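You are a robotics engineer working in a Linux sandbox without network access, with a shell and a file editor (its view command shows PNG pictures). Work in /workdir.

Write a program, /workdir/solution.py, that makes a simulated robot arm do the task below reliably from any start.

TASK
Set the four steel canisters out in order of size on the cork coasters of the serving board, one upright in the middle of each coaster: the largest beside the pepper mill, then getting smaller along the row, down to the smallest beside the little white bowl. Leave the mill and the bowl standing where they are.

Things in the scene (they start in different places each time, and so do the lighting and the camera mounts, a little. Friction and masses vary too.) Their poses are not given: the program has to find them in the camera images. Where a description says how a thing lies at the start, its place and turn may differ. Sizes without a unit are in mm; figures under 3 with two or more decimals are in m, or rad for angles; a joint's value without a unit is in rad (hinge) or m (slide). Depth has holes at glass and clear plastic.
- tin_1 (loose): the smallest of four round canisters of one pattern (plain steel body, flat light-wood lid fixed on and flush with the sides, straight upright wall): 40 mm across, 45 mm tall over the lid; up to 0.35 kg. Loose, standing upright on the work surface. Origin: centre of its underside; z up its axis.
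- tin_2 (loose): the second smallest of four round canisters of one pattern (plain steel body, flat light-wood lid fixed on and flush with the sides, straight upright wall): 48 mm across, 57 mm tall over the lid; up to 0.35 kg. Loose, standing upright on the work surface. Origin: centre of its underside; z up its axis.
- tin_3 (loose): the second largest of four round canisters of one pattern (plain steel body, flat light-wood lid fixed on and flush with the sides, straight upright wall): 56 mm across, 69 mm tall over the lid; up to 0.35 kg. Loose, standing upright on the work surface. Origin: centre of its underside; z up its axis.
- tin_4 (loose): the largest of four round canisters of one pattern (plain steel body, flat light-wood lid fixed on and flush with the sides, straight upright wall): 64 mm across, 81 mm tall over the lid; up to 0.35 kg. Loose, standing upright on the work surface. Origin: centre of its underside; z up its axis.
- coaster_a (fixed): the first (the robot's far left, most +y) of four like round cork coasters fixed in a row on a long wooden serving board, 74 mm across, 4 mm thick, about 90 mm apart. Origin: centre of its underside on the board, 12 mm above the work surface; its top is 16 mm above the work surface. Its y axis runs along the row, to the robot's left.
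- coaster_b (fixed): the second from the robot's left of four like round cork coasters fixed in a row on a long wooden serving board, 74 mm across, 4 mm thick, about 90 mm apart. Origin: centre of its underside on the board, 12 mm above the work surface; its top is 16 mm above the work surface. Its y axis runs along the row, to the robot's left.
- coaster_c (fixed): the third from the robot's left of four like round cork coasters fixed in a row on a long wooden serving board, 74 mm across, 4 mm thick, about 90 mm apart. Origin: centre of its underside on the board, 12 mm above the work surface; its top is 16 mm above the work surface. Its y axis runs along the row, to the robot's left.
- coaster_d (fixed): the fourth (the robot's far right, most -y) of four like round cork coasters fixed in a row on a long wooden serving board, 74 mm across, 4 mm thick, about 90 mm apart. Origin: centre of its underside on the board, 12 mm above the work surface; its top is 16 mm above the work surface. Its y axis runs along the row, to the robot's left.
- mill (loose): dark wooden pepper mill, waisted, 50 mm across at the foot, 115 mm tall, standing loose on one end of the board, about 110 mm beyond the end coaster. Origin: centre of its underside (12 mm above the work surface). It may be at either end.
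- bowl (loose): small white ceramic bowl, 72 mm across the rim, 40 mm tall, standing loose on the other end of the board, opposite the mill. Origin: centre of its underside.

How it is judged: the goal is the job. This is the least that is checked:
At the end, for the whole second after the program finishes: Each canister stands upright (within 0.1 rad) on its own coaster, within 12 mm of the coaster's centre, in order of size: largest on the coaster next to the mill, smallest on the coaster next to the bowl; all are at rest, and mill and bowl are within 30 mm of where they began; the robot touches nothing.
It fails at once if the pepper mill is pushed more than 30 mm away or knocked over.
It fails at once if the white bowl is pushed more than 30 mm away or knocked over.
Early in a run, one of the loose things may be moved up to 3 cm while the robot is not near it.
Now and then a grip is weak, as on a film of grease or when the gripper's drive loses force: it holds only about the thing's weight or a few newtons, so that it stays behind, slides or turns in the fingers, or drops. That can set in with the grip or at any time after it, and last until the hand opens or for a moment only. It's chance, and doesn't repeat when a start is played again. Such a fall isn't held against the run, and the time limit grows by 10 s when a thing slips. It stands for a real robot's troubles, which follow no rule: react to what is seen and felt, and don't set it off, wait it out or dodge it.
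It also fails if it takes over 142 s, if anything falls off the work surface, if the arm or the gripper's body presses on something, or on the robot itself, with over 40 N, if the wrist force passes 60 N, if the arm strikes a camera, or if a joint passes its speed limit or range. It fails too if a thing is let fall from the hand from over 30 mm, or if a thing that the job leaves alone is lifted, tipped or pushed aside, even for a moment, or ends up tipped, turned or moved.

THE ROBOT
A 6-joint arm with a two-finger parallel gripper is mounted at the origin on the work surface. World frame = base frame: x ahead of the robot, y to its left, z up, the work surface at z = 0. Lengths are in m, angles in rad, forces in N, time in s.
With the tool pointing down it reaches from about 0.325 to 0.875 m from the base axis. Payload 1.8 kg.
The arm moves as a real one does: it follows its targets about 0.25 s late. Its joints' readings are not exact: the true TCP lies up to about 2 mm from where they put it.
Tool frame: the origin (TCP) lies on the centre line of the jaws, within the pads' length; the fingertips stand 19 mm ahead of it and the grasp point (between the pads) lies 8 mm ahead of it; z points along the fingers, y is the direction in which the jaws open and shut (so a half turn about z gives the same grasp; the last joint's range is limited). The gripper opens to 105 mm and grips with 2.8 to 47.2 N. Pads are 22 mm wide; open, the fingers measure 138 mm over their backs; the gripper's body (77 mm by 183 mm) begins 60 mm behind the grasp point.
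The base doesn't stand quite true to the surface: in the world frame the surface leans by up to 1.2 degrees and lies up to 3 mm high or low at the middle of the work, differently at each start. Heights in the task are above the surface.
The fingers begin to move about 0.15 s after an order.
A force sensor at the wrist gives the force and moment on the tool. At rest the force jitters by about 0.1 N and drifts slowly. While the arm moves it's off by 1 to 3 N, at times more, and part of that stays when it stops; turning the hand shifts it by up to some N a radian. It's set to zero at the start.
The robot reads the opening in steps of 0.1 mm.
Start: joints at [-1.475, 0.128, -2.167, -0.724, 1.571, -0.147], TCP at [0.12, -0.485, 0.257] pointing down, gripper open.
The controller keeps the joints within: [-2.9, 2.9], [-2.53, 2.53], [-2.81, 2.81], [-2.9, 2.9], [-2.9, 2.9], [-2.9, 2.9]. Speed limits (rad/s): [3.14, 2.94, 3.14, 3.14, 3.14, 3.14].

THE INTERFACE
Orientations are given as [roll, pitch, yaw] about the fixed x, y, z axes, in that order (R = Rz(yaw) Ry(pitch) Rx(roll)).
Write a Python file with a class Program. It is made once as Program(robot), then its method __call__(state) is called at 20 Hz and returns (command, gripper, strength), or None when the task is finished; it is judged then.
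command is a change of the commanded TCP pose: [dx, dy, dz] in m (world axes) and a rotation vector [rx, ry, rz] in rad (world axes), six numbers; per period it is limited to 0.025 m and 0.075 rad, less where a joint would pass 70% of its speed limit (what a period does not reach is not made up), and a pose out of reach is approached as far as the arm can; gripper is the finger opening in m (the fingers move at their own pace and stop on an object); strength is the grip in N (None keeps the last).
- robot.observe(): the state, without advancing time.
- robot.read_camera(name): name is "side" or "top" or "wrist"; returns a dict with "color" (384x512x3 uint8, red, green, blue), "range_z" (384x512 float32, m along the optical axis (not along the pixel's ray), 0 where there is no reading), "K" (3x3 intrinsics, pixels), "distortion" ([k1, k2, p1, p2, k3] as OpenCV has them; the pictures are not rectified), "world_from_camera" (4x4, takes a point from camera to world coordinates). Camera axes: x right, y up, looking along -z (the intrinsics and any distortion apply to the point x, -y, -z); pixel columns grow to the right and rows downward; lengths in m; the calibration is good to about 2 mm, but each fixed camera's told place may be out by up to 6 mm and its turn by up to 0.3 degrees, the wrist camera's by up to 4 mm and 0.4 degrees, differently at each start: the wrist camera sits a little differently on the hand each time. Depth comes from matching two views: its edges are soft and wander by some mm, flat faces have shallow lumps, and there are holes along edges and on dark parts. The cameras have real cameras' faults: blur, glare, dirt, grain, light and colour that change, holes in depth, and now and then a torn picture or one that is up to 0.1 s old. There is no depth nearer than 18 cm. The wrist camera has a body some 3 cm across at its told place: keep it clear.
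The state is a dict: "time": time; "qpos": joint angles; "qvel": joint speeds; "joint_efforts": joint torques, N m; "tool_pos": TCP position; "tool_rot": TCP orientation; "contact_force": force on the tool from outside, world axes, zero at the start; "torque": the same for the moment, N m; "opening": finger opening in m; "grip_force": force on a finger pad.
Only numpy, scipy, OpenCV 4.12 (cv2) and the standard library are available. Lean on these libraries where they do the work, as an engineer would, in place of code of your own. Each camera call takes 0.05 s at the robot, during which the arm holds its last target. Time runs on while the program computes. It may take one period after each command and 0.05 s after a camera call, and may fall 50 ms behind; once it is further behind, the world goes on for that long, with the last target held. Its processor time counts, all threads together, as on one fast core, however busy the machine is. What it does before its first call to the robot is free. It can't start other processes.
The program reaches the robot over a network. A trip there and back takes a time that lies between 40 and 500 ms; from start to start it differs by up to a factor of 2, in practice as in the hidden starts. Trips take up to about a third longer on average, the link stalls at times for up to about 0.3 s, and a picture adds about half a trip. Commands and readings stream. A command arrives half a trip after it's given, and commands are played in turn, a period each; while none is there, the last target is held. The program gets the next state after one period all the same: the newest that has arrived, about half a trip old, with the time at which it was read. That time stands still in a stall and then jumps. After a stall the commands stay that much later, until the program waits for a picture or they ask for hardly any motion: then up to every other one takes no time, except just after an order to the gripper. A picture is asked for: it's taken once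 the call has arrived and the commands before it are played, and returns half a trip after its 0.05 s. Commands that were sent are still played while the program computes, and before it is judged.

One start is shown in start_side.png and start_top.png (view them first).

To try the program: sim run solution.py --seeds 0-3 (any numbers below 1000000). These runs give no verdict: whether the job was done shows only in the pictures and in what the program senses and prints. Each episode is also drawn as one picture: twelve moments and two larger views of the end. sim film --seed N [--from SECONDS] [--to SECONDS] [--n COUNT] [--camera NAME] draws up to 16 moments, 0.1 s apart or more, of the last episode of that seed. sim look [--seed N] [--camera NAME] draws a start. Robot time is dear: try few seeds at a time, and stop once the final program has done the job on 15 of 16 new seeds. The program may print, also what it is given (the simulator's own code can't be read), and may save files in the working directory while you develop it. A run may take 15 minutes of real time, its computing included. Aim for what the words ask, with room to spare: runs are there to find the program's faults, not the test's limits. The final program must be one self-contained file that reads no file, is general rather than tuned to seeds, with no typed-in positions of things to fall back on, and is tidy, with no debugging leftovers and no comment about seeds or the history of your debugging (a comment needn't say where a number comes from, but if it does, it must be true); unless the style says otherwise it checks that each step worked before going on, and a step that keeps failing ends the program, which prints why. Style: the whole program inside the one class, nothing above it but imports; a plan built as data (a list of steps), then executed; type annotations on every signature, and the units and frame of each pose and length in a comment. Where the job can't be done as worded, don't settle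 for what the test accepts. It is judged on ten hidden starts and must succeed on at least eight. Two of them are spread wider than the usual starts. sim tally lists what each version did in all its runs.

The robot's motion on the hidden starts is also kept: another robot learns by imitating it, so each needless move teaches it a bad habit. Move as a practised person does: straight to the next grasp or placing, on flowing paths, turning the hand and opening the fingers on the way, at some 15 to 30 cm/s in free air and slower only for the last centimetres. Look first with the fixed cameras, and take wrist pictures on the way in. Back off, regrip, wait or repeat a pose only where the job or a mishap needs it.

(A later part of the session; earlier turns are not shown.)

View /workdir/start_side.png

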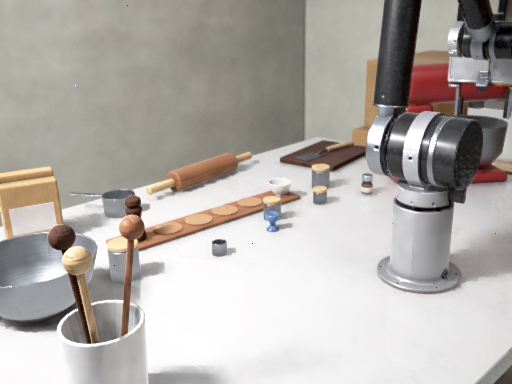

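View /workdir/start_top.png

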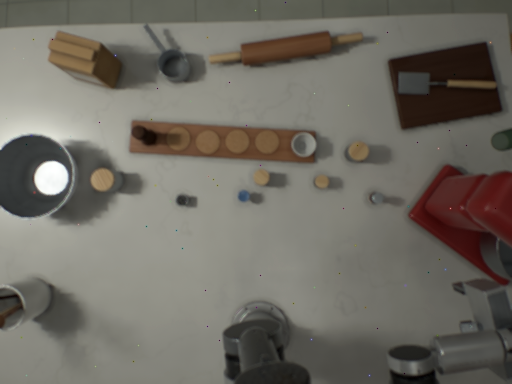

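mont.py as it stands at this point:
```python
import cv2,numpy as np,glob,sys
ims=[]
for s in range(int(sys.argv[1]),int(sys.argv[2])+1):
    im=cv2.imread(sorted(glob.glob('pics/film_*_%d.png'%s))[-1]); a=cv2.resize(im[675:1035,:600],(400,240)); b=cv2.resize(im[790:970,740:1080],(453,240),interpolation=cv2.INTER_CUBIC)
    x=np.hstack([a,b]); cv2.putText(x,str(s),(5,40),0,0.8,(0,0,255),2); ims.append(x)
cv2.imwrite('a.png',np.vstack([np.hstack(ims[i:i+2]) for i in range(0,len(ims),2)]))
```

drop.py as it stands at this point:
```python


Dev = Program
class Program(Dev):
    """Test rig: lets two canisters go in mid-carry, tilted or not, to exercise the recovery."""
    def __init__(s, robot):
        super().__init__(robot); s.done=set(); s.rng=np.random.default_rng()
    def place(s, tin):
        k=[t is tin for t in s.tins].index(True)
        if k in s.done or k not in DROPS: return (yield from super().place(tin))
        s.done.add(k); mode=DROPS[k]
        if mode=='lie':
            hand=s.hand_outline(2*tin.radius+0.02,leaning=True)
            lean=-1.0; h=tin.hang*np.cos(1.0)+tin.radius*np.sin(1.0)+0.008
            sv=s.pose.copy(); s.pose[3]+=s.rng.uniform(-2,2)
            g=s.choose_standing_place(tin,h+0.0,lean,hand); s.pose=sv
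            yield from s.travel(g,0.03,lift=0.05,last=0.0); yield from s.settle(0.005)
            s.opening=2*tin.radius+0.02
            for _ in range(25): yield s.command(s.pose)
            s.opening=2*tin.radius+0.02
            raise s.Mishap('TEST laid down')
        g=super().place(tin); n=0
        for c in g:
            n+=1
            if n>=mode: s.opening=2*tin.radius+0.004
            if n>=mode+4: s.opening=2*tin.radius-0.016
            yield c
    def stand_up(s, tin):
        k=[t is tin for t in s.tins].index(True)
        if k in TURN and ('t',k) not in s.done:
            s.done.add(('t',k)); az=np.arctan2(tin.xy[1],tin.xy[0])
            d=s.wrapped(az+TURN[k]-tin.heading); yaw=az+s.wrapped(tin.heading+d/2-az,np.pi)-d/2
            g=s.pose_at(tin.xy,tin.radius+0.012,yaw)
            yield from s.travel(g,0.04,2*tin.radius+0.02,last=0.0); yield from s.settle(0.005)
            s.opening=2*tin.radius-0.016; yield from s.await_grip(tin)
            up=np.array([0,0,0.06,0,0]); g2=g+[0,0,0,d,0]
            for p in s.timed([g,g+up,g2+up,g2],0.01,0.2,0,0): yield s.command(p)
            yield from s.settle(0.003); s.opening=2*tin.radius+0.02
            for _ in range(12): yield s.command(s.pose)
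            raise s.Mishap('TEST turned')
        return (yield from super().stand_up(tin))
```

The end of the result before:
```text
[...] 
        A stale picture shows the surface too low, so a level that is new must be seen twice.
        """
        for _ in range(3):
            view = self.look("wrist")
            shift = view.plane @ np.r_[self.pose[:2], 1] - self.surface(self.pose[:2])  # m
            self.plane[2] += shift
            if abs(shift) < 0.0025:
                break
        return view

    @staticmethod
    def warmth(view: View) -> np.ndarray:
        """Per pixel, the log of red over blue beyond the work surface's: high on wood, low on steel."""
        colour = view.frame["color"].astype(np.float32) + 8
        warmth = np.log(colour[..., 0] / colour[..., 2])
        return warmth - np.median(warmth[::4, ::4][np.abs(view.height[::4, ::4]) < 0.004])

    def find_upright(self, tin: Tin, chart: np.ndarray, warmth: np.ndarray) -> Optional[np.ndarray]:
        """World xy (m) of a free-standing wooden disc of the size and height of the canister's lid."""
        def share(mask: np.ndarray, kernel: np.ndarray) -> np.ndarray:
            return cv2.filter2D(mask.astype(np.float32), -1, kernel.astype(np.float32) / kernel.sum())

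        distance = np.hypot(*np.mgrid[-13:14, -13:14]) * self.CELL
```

```bash
cd /workdir && sim film --seed 11 --from 6.2 --to 9.2 --n 12 --camera top
```

View /workdir/pics/film_27_11.png

```text
picture: /workdir/pics/part_3_11.png
```

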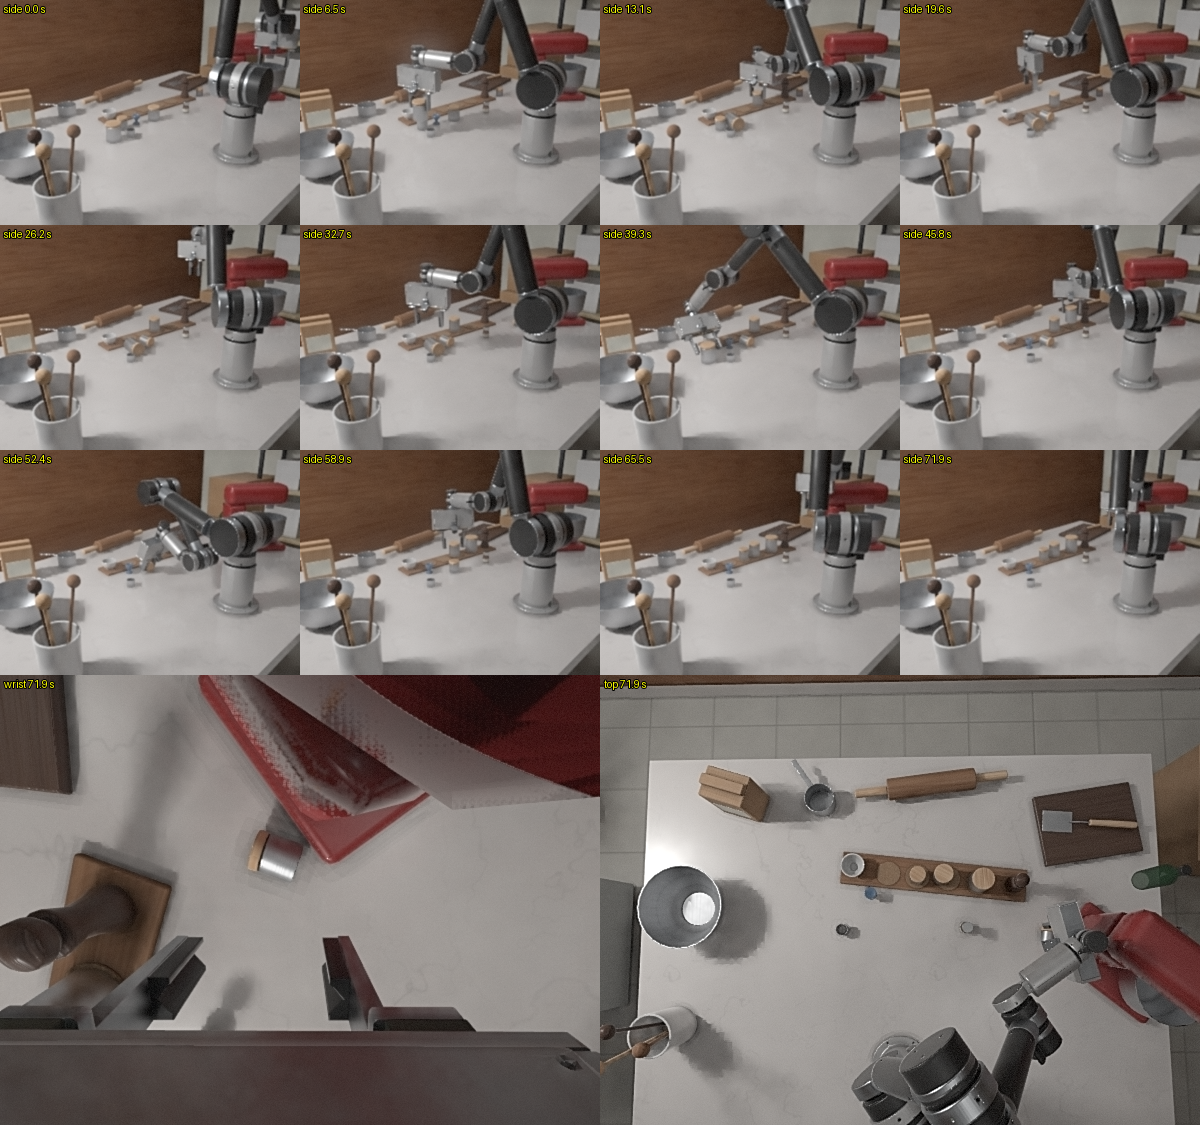

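View /workdir/pics/part_3_11.png

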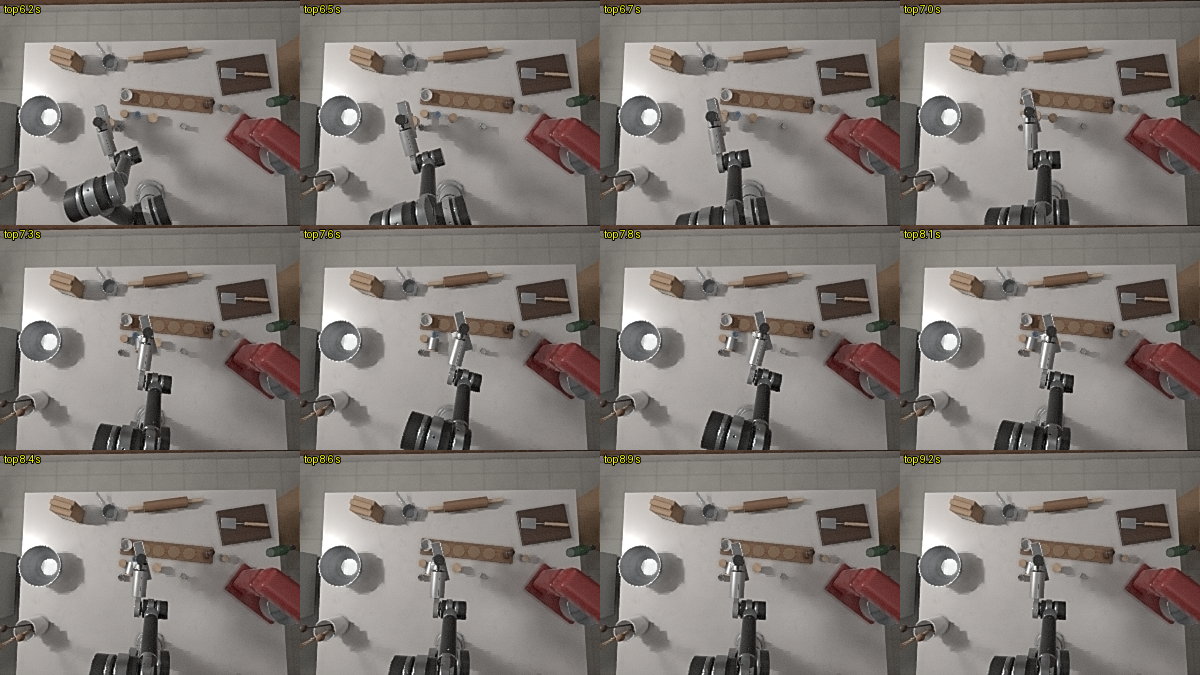

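```bash
cd /workdir && python3 - <<'E'
s=open('drop.py').read()
s=s.replace("if n>=mode: s.opening=2*tin.radius+0.004","if mode<=n<mode+4: s.opening=2*tin.radius+0.004").replace("if n>=mode+4: s.opening=2*tin.radius-0.016","if mode+4<=n<mode+8: s.opening=2*tin.radius-0.016")
open('drop.py','w').write(s)
E
(cat solution.py; echo; echo "DROPS={1:16}; TURN={}"; cat drop.py) > dev.py; sim run dev.py --seeds 30-31 2>&1 | tee -a runs.log; sim tally | tail -2
```

```text
seed 30: ran (43.49 s, 0.24 s of it while the program computed)
  peaks (forces smoothed over 0.04 s; joint_speed as a share of its limit): {'wrist_N': 7.07, 'joint_speed': 0.42}
  printed:
    8.2 s: 64 mm canister placed
    12.4 s: place, 56 mm canister: it slipped out of the fingers
    14.2 s: the 56 mm canister lies on its side; standing it up
    28.9 s: 56 mm canister placed
    34.7 s: 48 mm canister placed
    40.8 s: 40 mm canister placed
    42.2 s: all four canisters stand on their coasters.
seed 31: ran (48.43 s, 0.23 s of it while the program computed)
  peaks (forces smoothed over 0.04 s; joint_speed as a share of its limit): {'wrist_N': 22.89, 'joint_speed': 0.35}
  printed:
    6.8 s: 64 mm canister placed
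    11.7 s: place, 56 mm canister: it slipped out of the fingers
    16.5 s: the 56 mm canister lies on its side; standing it up
    30.4 s: 56 mm canister placed
    37.4 s: 48 mm canister placed
    45.9 s: 40 mm canister placed
    47.1 s: all four canisters stand on their coasters.
seed 30 drawn, picture: /workdir/pics/film_43_30.png
seed 31 drawn, picture: /workdir/pics/film_43_31.png
2 run
version 10, solution.py as it stands: 8 runs, on seeds 100-107; peak wrist force 8 N, highest fall 0 mm, largest shift of a thing to be left alone 0 mm
version 11, dev.py: 2 runs, on seeds 30-31; peak wrist force 23 N, highest fall 45 mm, largest shift of a thing to be left alone 63 mm
```

View /workdir/pics/film_43_31.png

View /workdir/pics/film_43_30.png

```bash
cd /workdir && sim look --seed 31 --camera top; sim look --seed 30 --camera top
```

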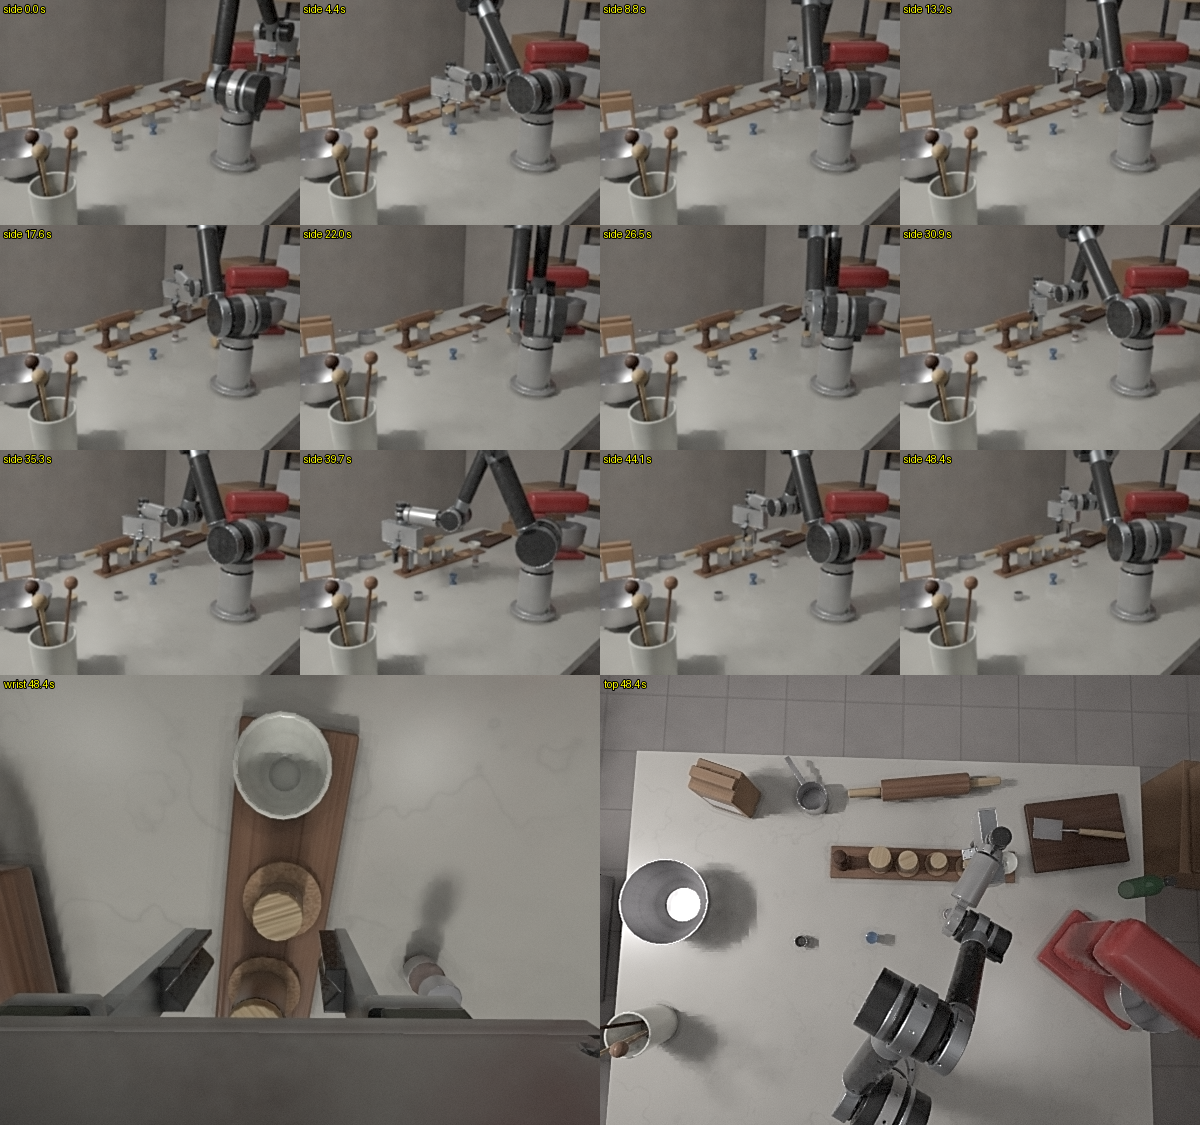

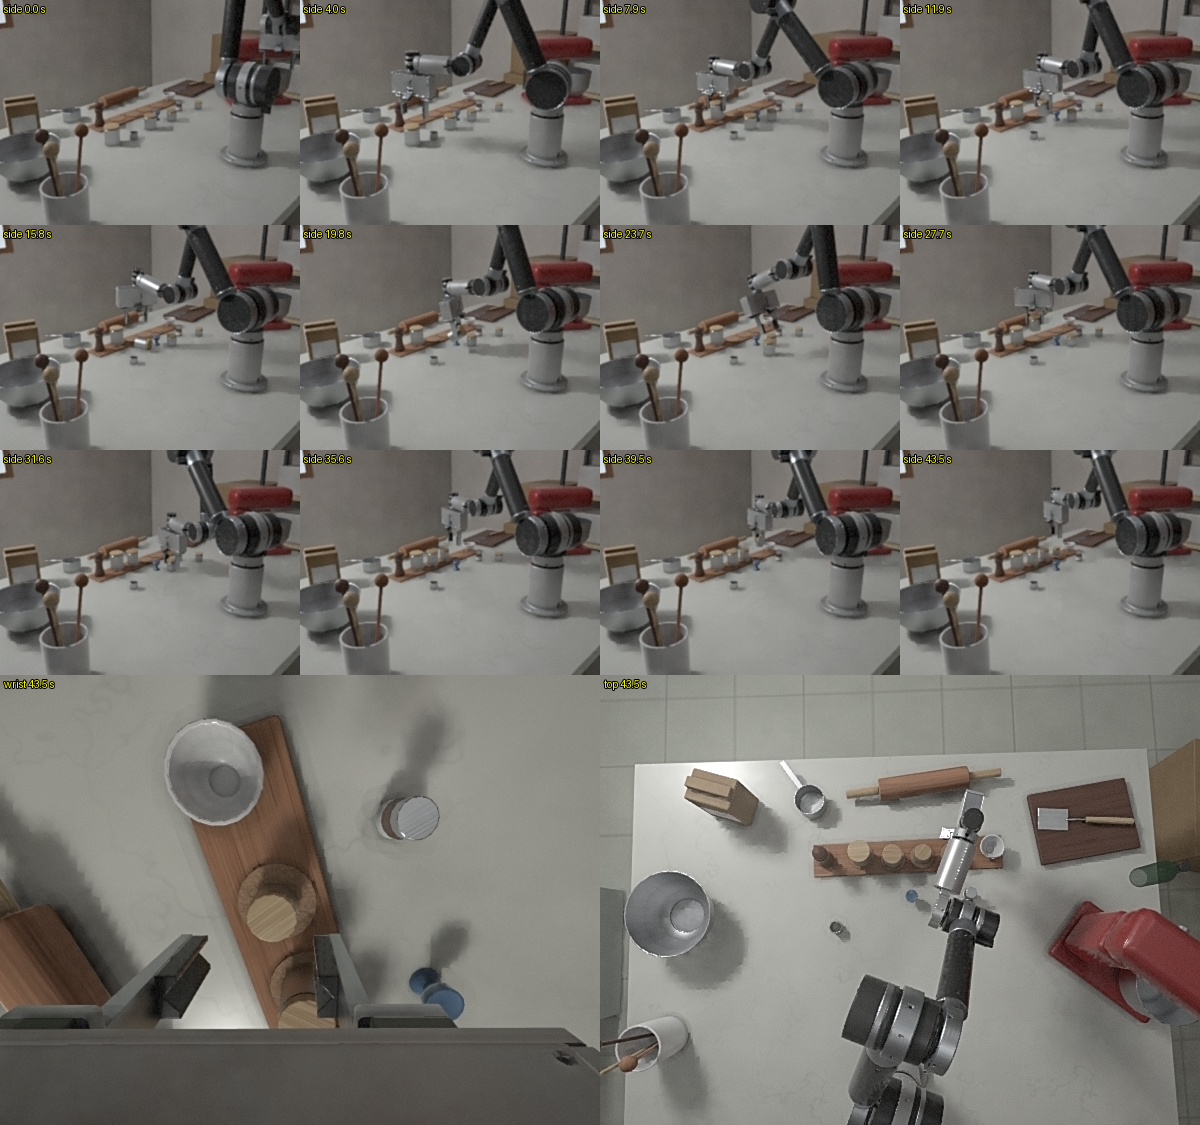

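```text
picture: /workdir/pics/look_3.png
picture: /workdir/pics/look_4.png
```

```bash
cd /workdir && python3 - <<'E'
import cv2,numpy as np
rows=[]
for l,f in (("look_3","film_43_31"),("look_4","film_43_30")):
    a=cv2.imread(f"pics/{l}.png"); b=cv2.imread(f"pics/{f}.png")[675:1125,600:1200]
    print(a.shape)
    a=cv2.resize(a,(600,450))
    rows.append(np.hstack([cv2.resize(x[130:330,170:470],None,fx=2.2,fy=2.2,interpolation=cv2.INTER_CUBIC) for x in (a,b)]))
cv2.imwrite("a.png",np.vstack(rows))
E
sim film --seed 31 --from 10.6 --to 14.0 --n 16 --camera top; sim film --seed 30 --from 11.4 --to 14.4 --n 16 --camera wrist
```

View /workdir/a.png

```text
(384, 512, 3)
(384, 512, 3)
picture: /workdir/pics/part_4_31.png
picture: /workdir/pics/part_5_30.png
```

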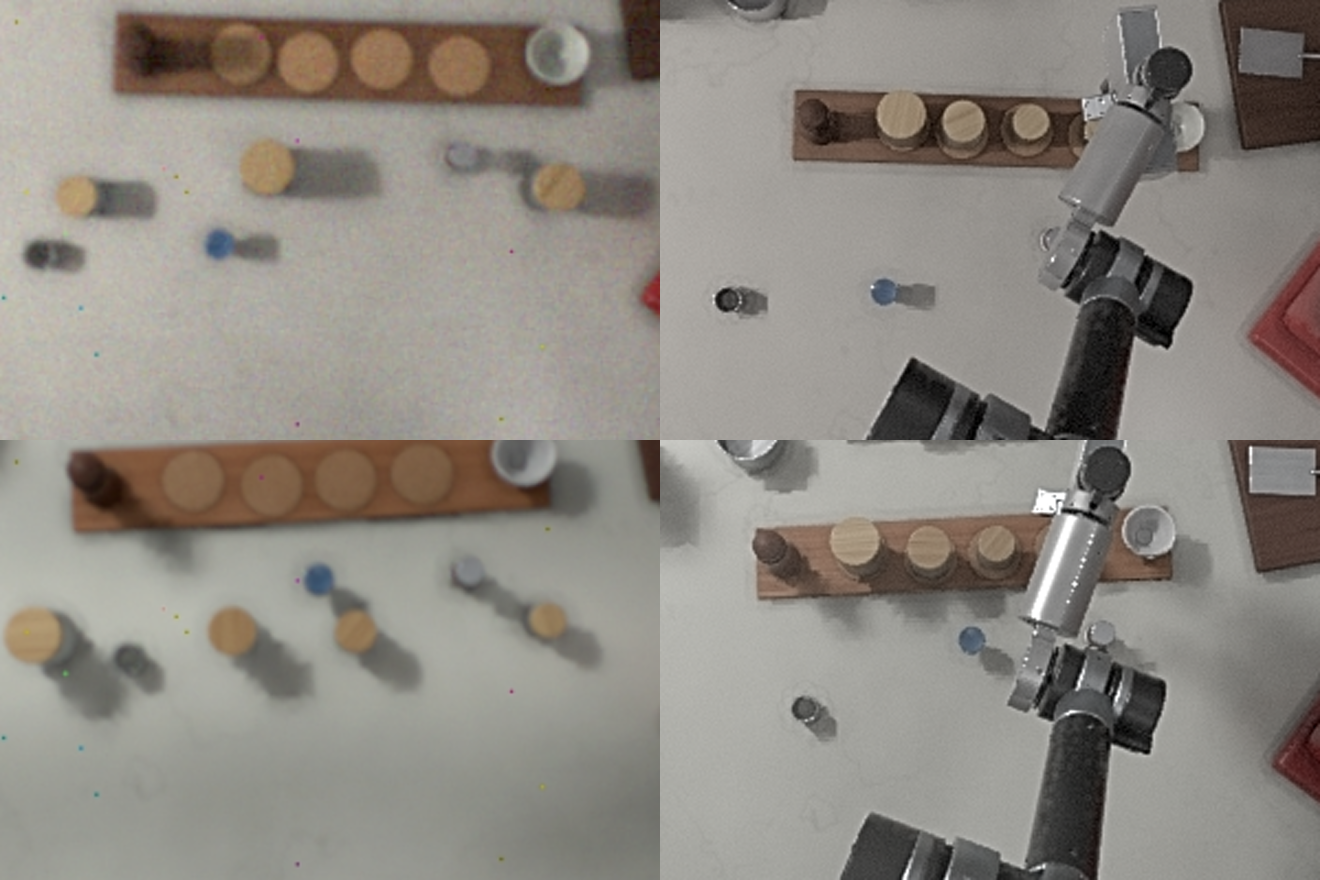

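```bash
cd /workdir && sim film --seed 31 --from 10.6 --to 12.1 --n 16 --camera wrist
```

View /workdir/pics/part_4_31.png

```text
picture: /workdir/pics/part_6_31.png
```

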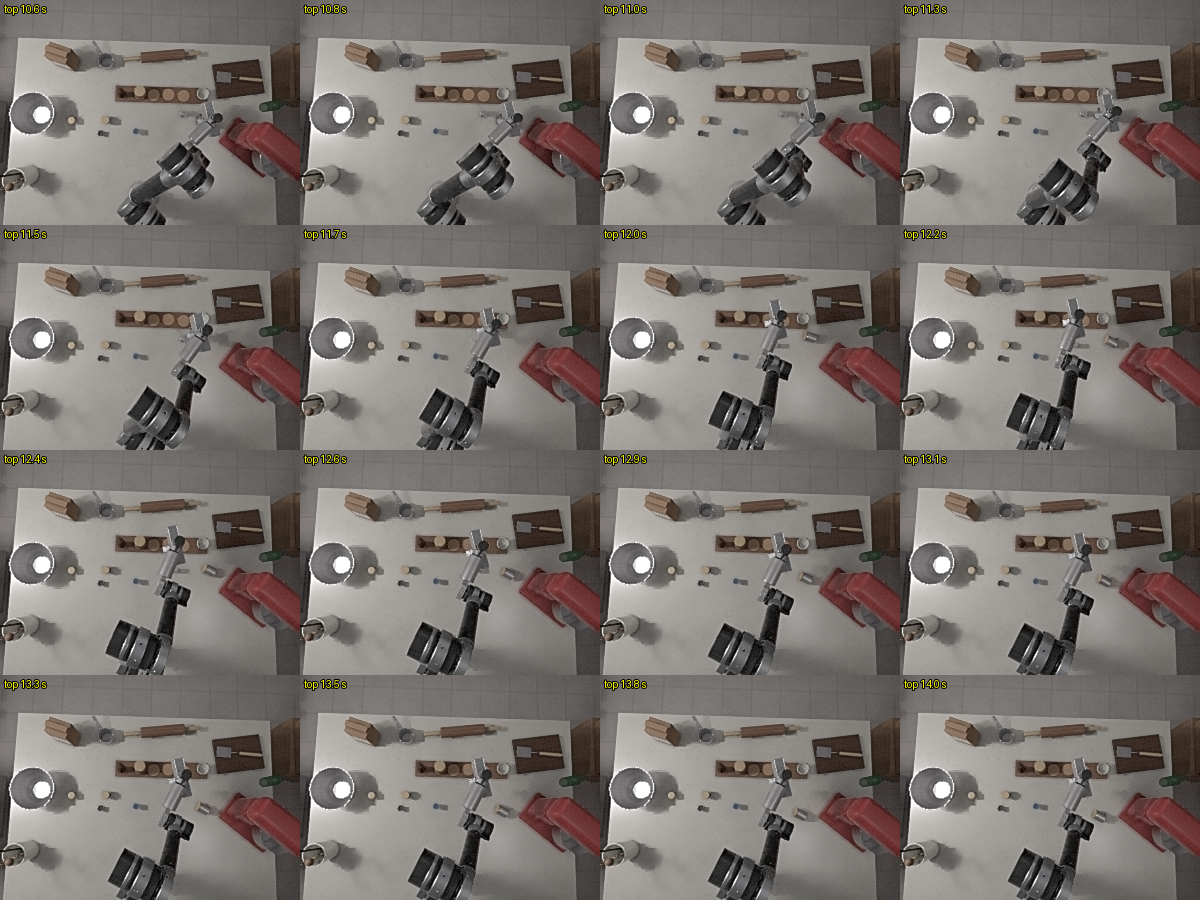

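View /workdir/pics/part_6_31.png

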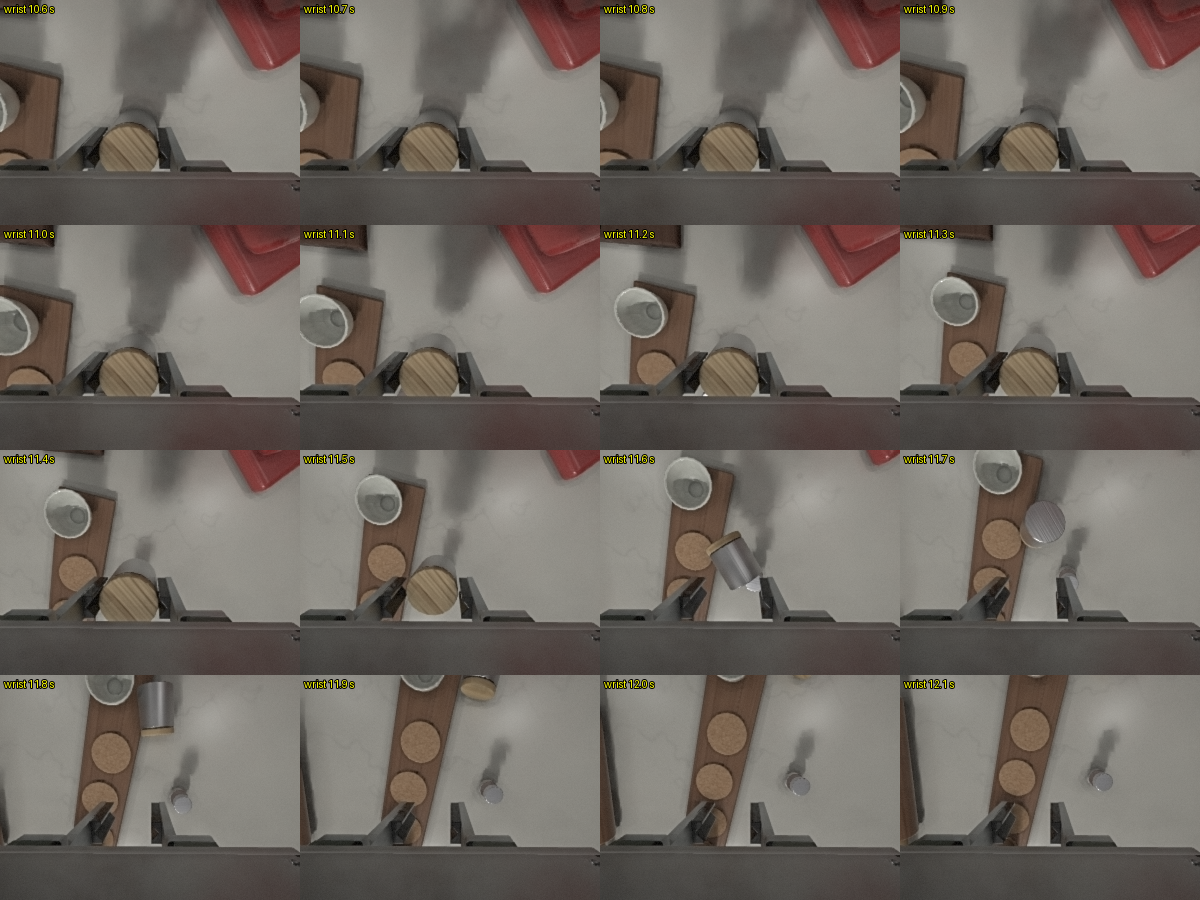

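```bash
cd /workdir && sim run solution.py --seeds 108-115 2>&1 | tee final2.log | grep -v drawn; python3 mont.py 108 115; sim tally | tail -3
```

View /workdir/a.png

```text
seed 108: ran (34.79 s, 0.33 s of it while the program computed)
  peaks (forces smoothed over 0.04 s; joint_speed as a share of its limit): {'wrist_N': 6.57, 'joint_speed': 0.38}
  printed:
    7.0 s: 64 mm canister placed
    14.0 s: 56 mm canister placed
    21.7 s: 48 mm canister placed
    32.2 s: 40 mm canister placed
    33.5 s: all four canisters stand on their coasters.
seed 109: ran (27.42 s, 0.33 s of it while the program computed)
  peaks (forces smoothed over 0.04 s; joint_speed as a share of its limit): {'wrist_N': 8.4, 'joint_speed': 0.3}
  printed:
    7.3 s: 64 mm canister placed
    13.0 s: 56 mm canister placed
    19.2 s: 48 mm canister placed
    24.8 s: 40 mm canister placed
    26.1 s: all four canisters stand on their coasters.
seed 110: ran (29.52 s, 0.33 s of it while the program computed)
  peaks (forces smoothed over 0.04 s; joint_speed as a share of its limit): {'wrist_N': 13.05, 'joint_speed': 0.26}
  printed:
    8.2 s: 64 mm canister placed
    13.8 s: 56 mm canister placed
    19.1 s: 48 mm canister placed
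    26.7 s: 40 mm canister placed
    28.2 s: all four canisters stand on their coasters.
seed 111: ran (30.11 s, 0.28 s of it while the program computed)
  peaks (forces smoothed over 0.04 s; joint_speed as a share of its limit): {'wrist_N': 6.61, 'joint_speed': 0.33}
  printed:
    9.0 s: 64 mm canister placed
    15.2 s: 56 mm canister placed
    22.2 s: 48 mm canister placed
    27.5 s: 40 mm canister placed
    28.8 s: all four canisters stand on their coasters.
seed 112: ran (31.7 s, 0.42 s of it while the program computed)
  peaks (forces smoothed over 0.04 s; joint_speed as a share of its limit): {'wrist_N': 7.46, 'joint_speed': 0.32}
  printed:
    10.2 s: 64 mm canister placed
    15.4 s: 56 mm canister placed
    22.7 s: 48 mm canister placed
    28.8 s: 40 mm canister placed
    30.4 s: all four canisters stand on their coasters.
seed 113: ran (27.67 s, 0.42 s of it while the program computed)
  peaks (forces smoothed over 0.04 s; joint_speed as a share of its limit): {'wrist_N': 6.89, 'joint_speed': 0.35}
  printed:
    7.2 s: 64 mm canister placed
    13.7 s: 56 mm canister placed
    19.8 s: 48 mm canister placed
    25.0 s: 40 mm canister placed
    26.4 s: all four canisters stand on their coasters.
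seed 114: ran (30.93 s, 0.37 s of it while the program computed)
  peaks (forces smoothed over 0.04 s; joint_speed as a share of its limit): {'wrist_N': 22.0, 'joint_speed': 0.33}
  printed:
    7.4 s: 64 mm canister placed
    14.3 s: 56 mm canister placed
    20.4 s: 48 mm canister placed
    28.3 s: 40 mm canister placed
    29.6 s: all four canisters stand on their coasters.
seed 115: ran (29.74 s, 0.47 s of it while the program computed)
  peaks (forces smoothed over 0.04 s; joint_speed as a share of its limit): {'wrist_N': 6.71, 'joint_speed': 0.31}
  printed:
    9.3 s: 64 mm canister placed
    14.7 s: 56 mm canister placed
    21.1 s: 48 mm canister placed
    27.1 s: 40 mm canister placed
    28.4 s: all four canisters stand on their coasters.
8 run
version 9, dev.py: 6 runs, on seeds 20-25; peak wrist force 8 N, highest fall 0 mm, largest shift of a thing to be left alone 0 mm
version 10, solution.py as it stands: 16 runs, on seeds 100-115; peak wrist force 22 N, highest fall 0 mm, largest shift of a thing to be left alone 0 mm
version 11, dev.py: 2 runs, on seeds 30-31; peak wrist force 23 N, highest fall 45 mm, largest shift of a thing to be left alone 63 mm
```

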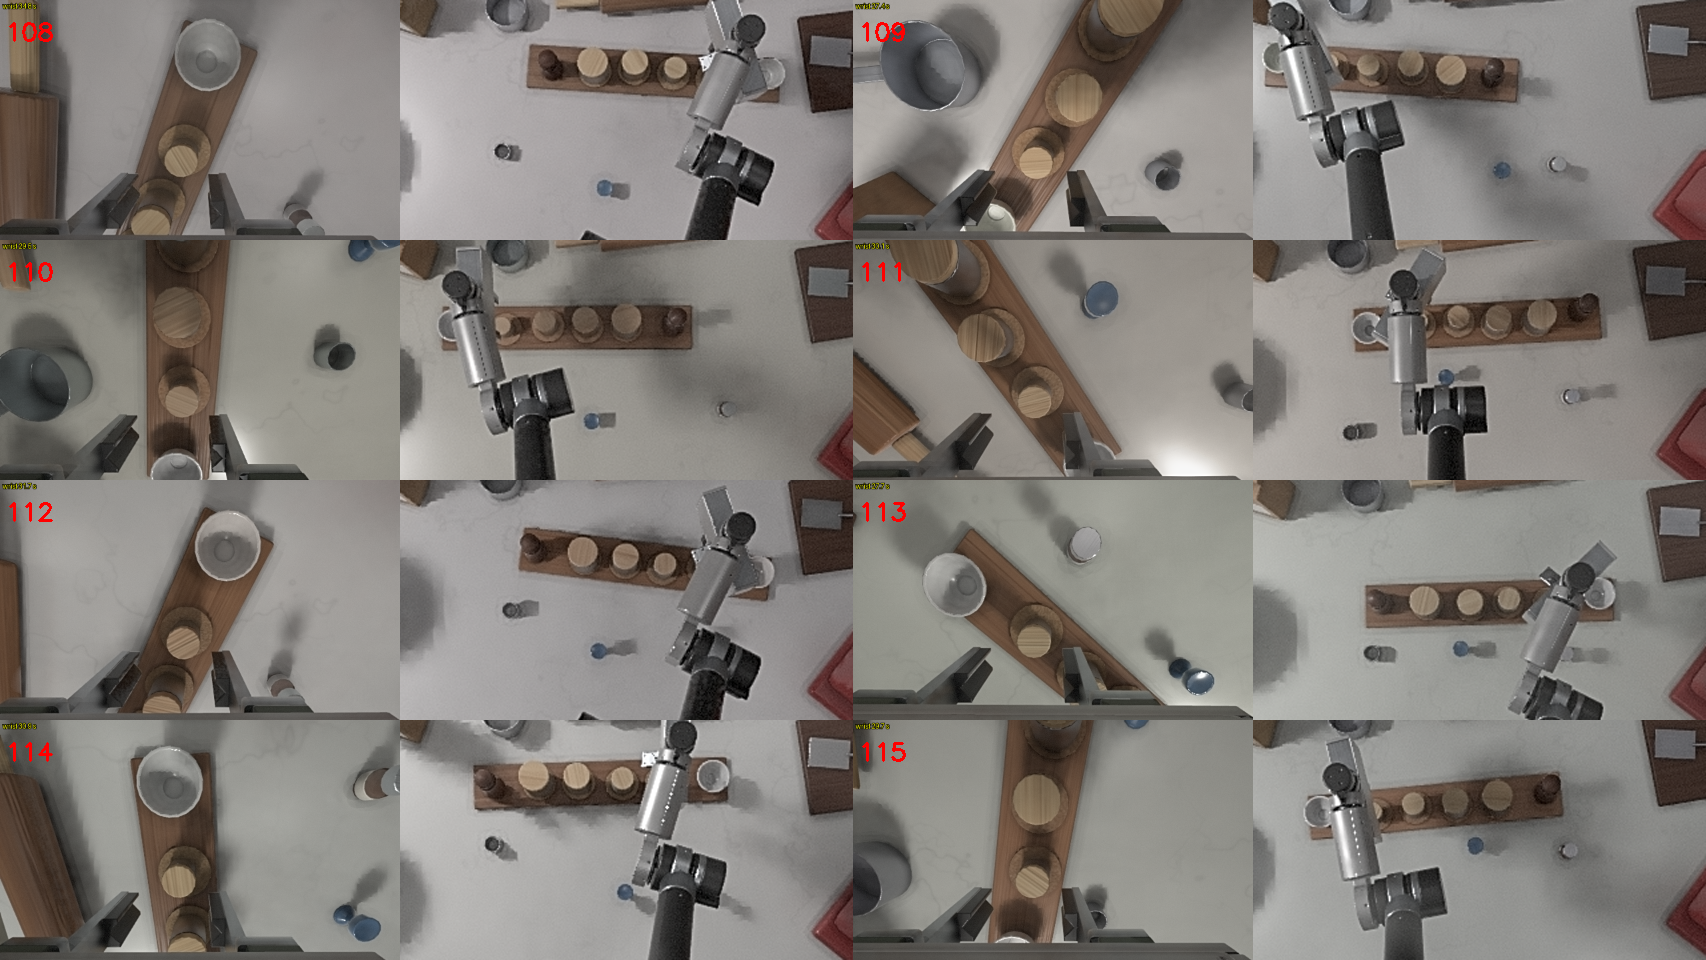

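```bash
cd /workdir && a=$(sim film --seed 108 --from 21.7 --to 32.4 --n 16 --camera top | awk '{print $2}'); cp $a b.png; a=$(sim film --seed 114 --from 2.5 --to 28.5 --n 16 --camera wrist | awk '{print $2}'); cp $a c.png; head -12 solution.py; grep -n -i -E "seed|debug|open\(" solution.py
```

View /workdir/b.png

View /workdir/c.png

```text
from collections import Counter, deque
from dataclasses import dataclass
from typing import Any, Generator, Optional

import cv2
import numpy as np
from scipy import ndimage
from scipy.optimize import least_squares
from scipy.spatial import ConvexHull
from scipy.spatial.transform import Rotation
```

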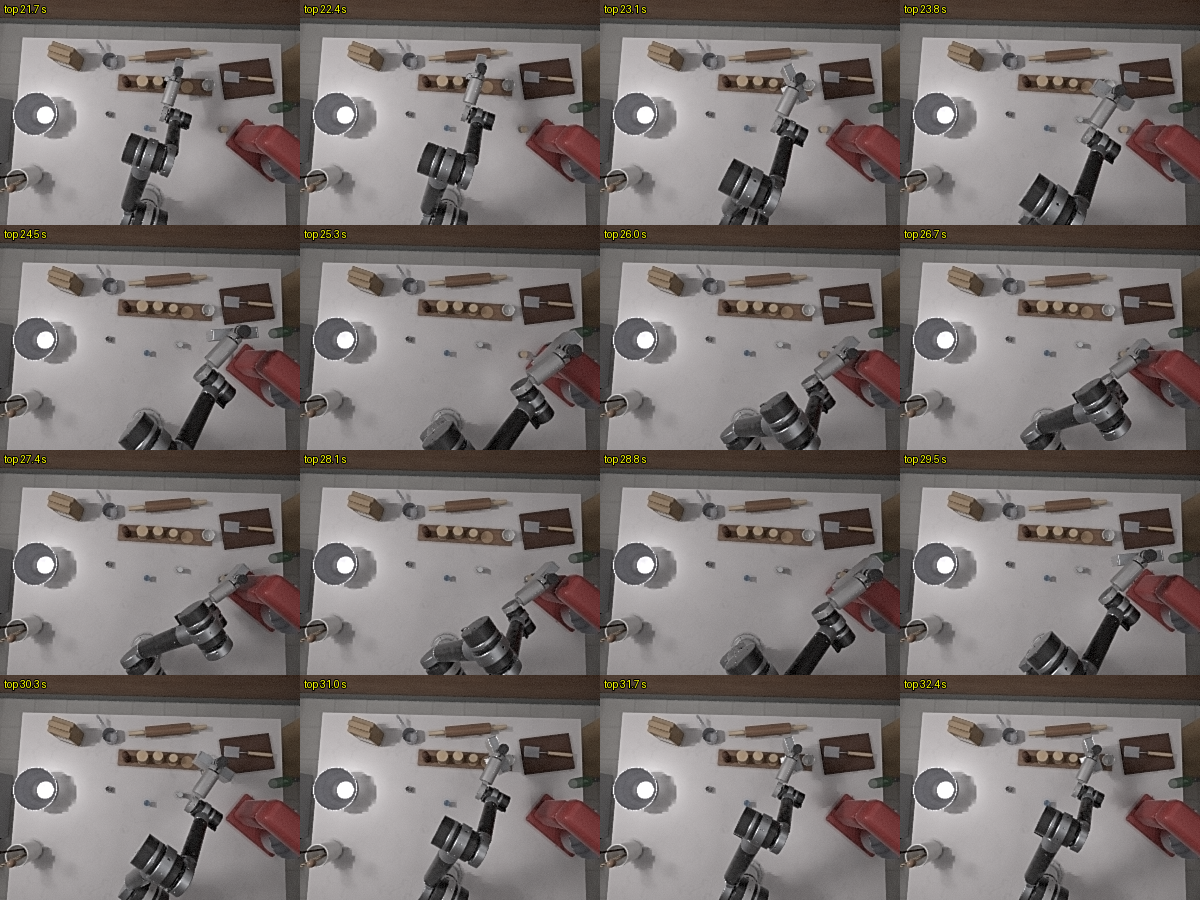

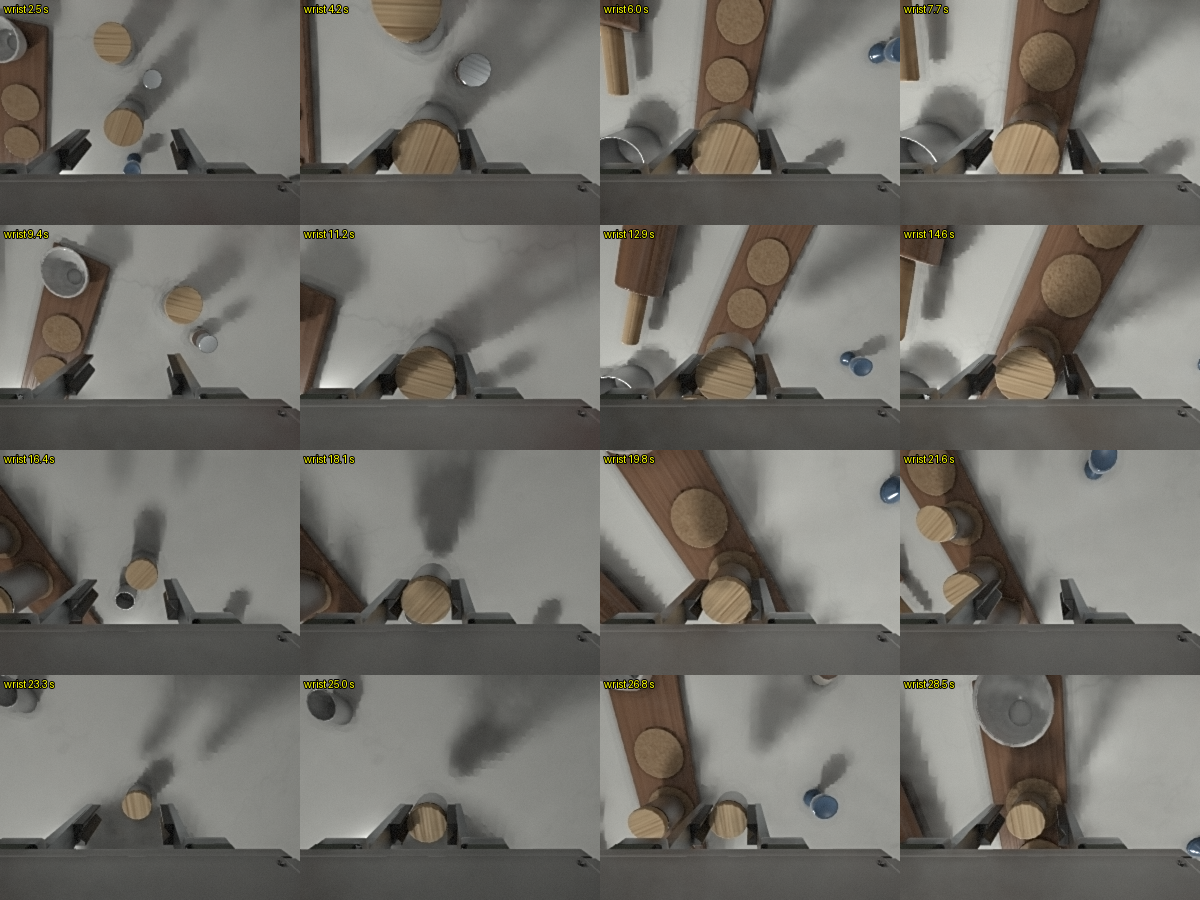

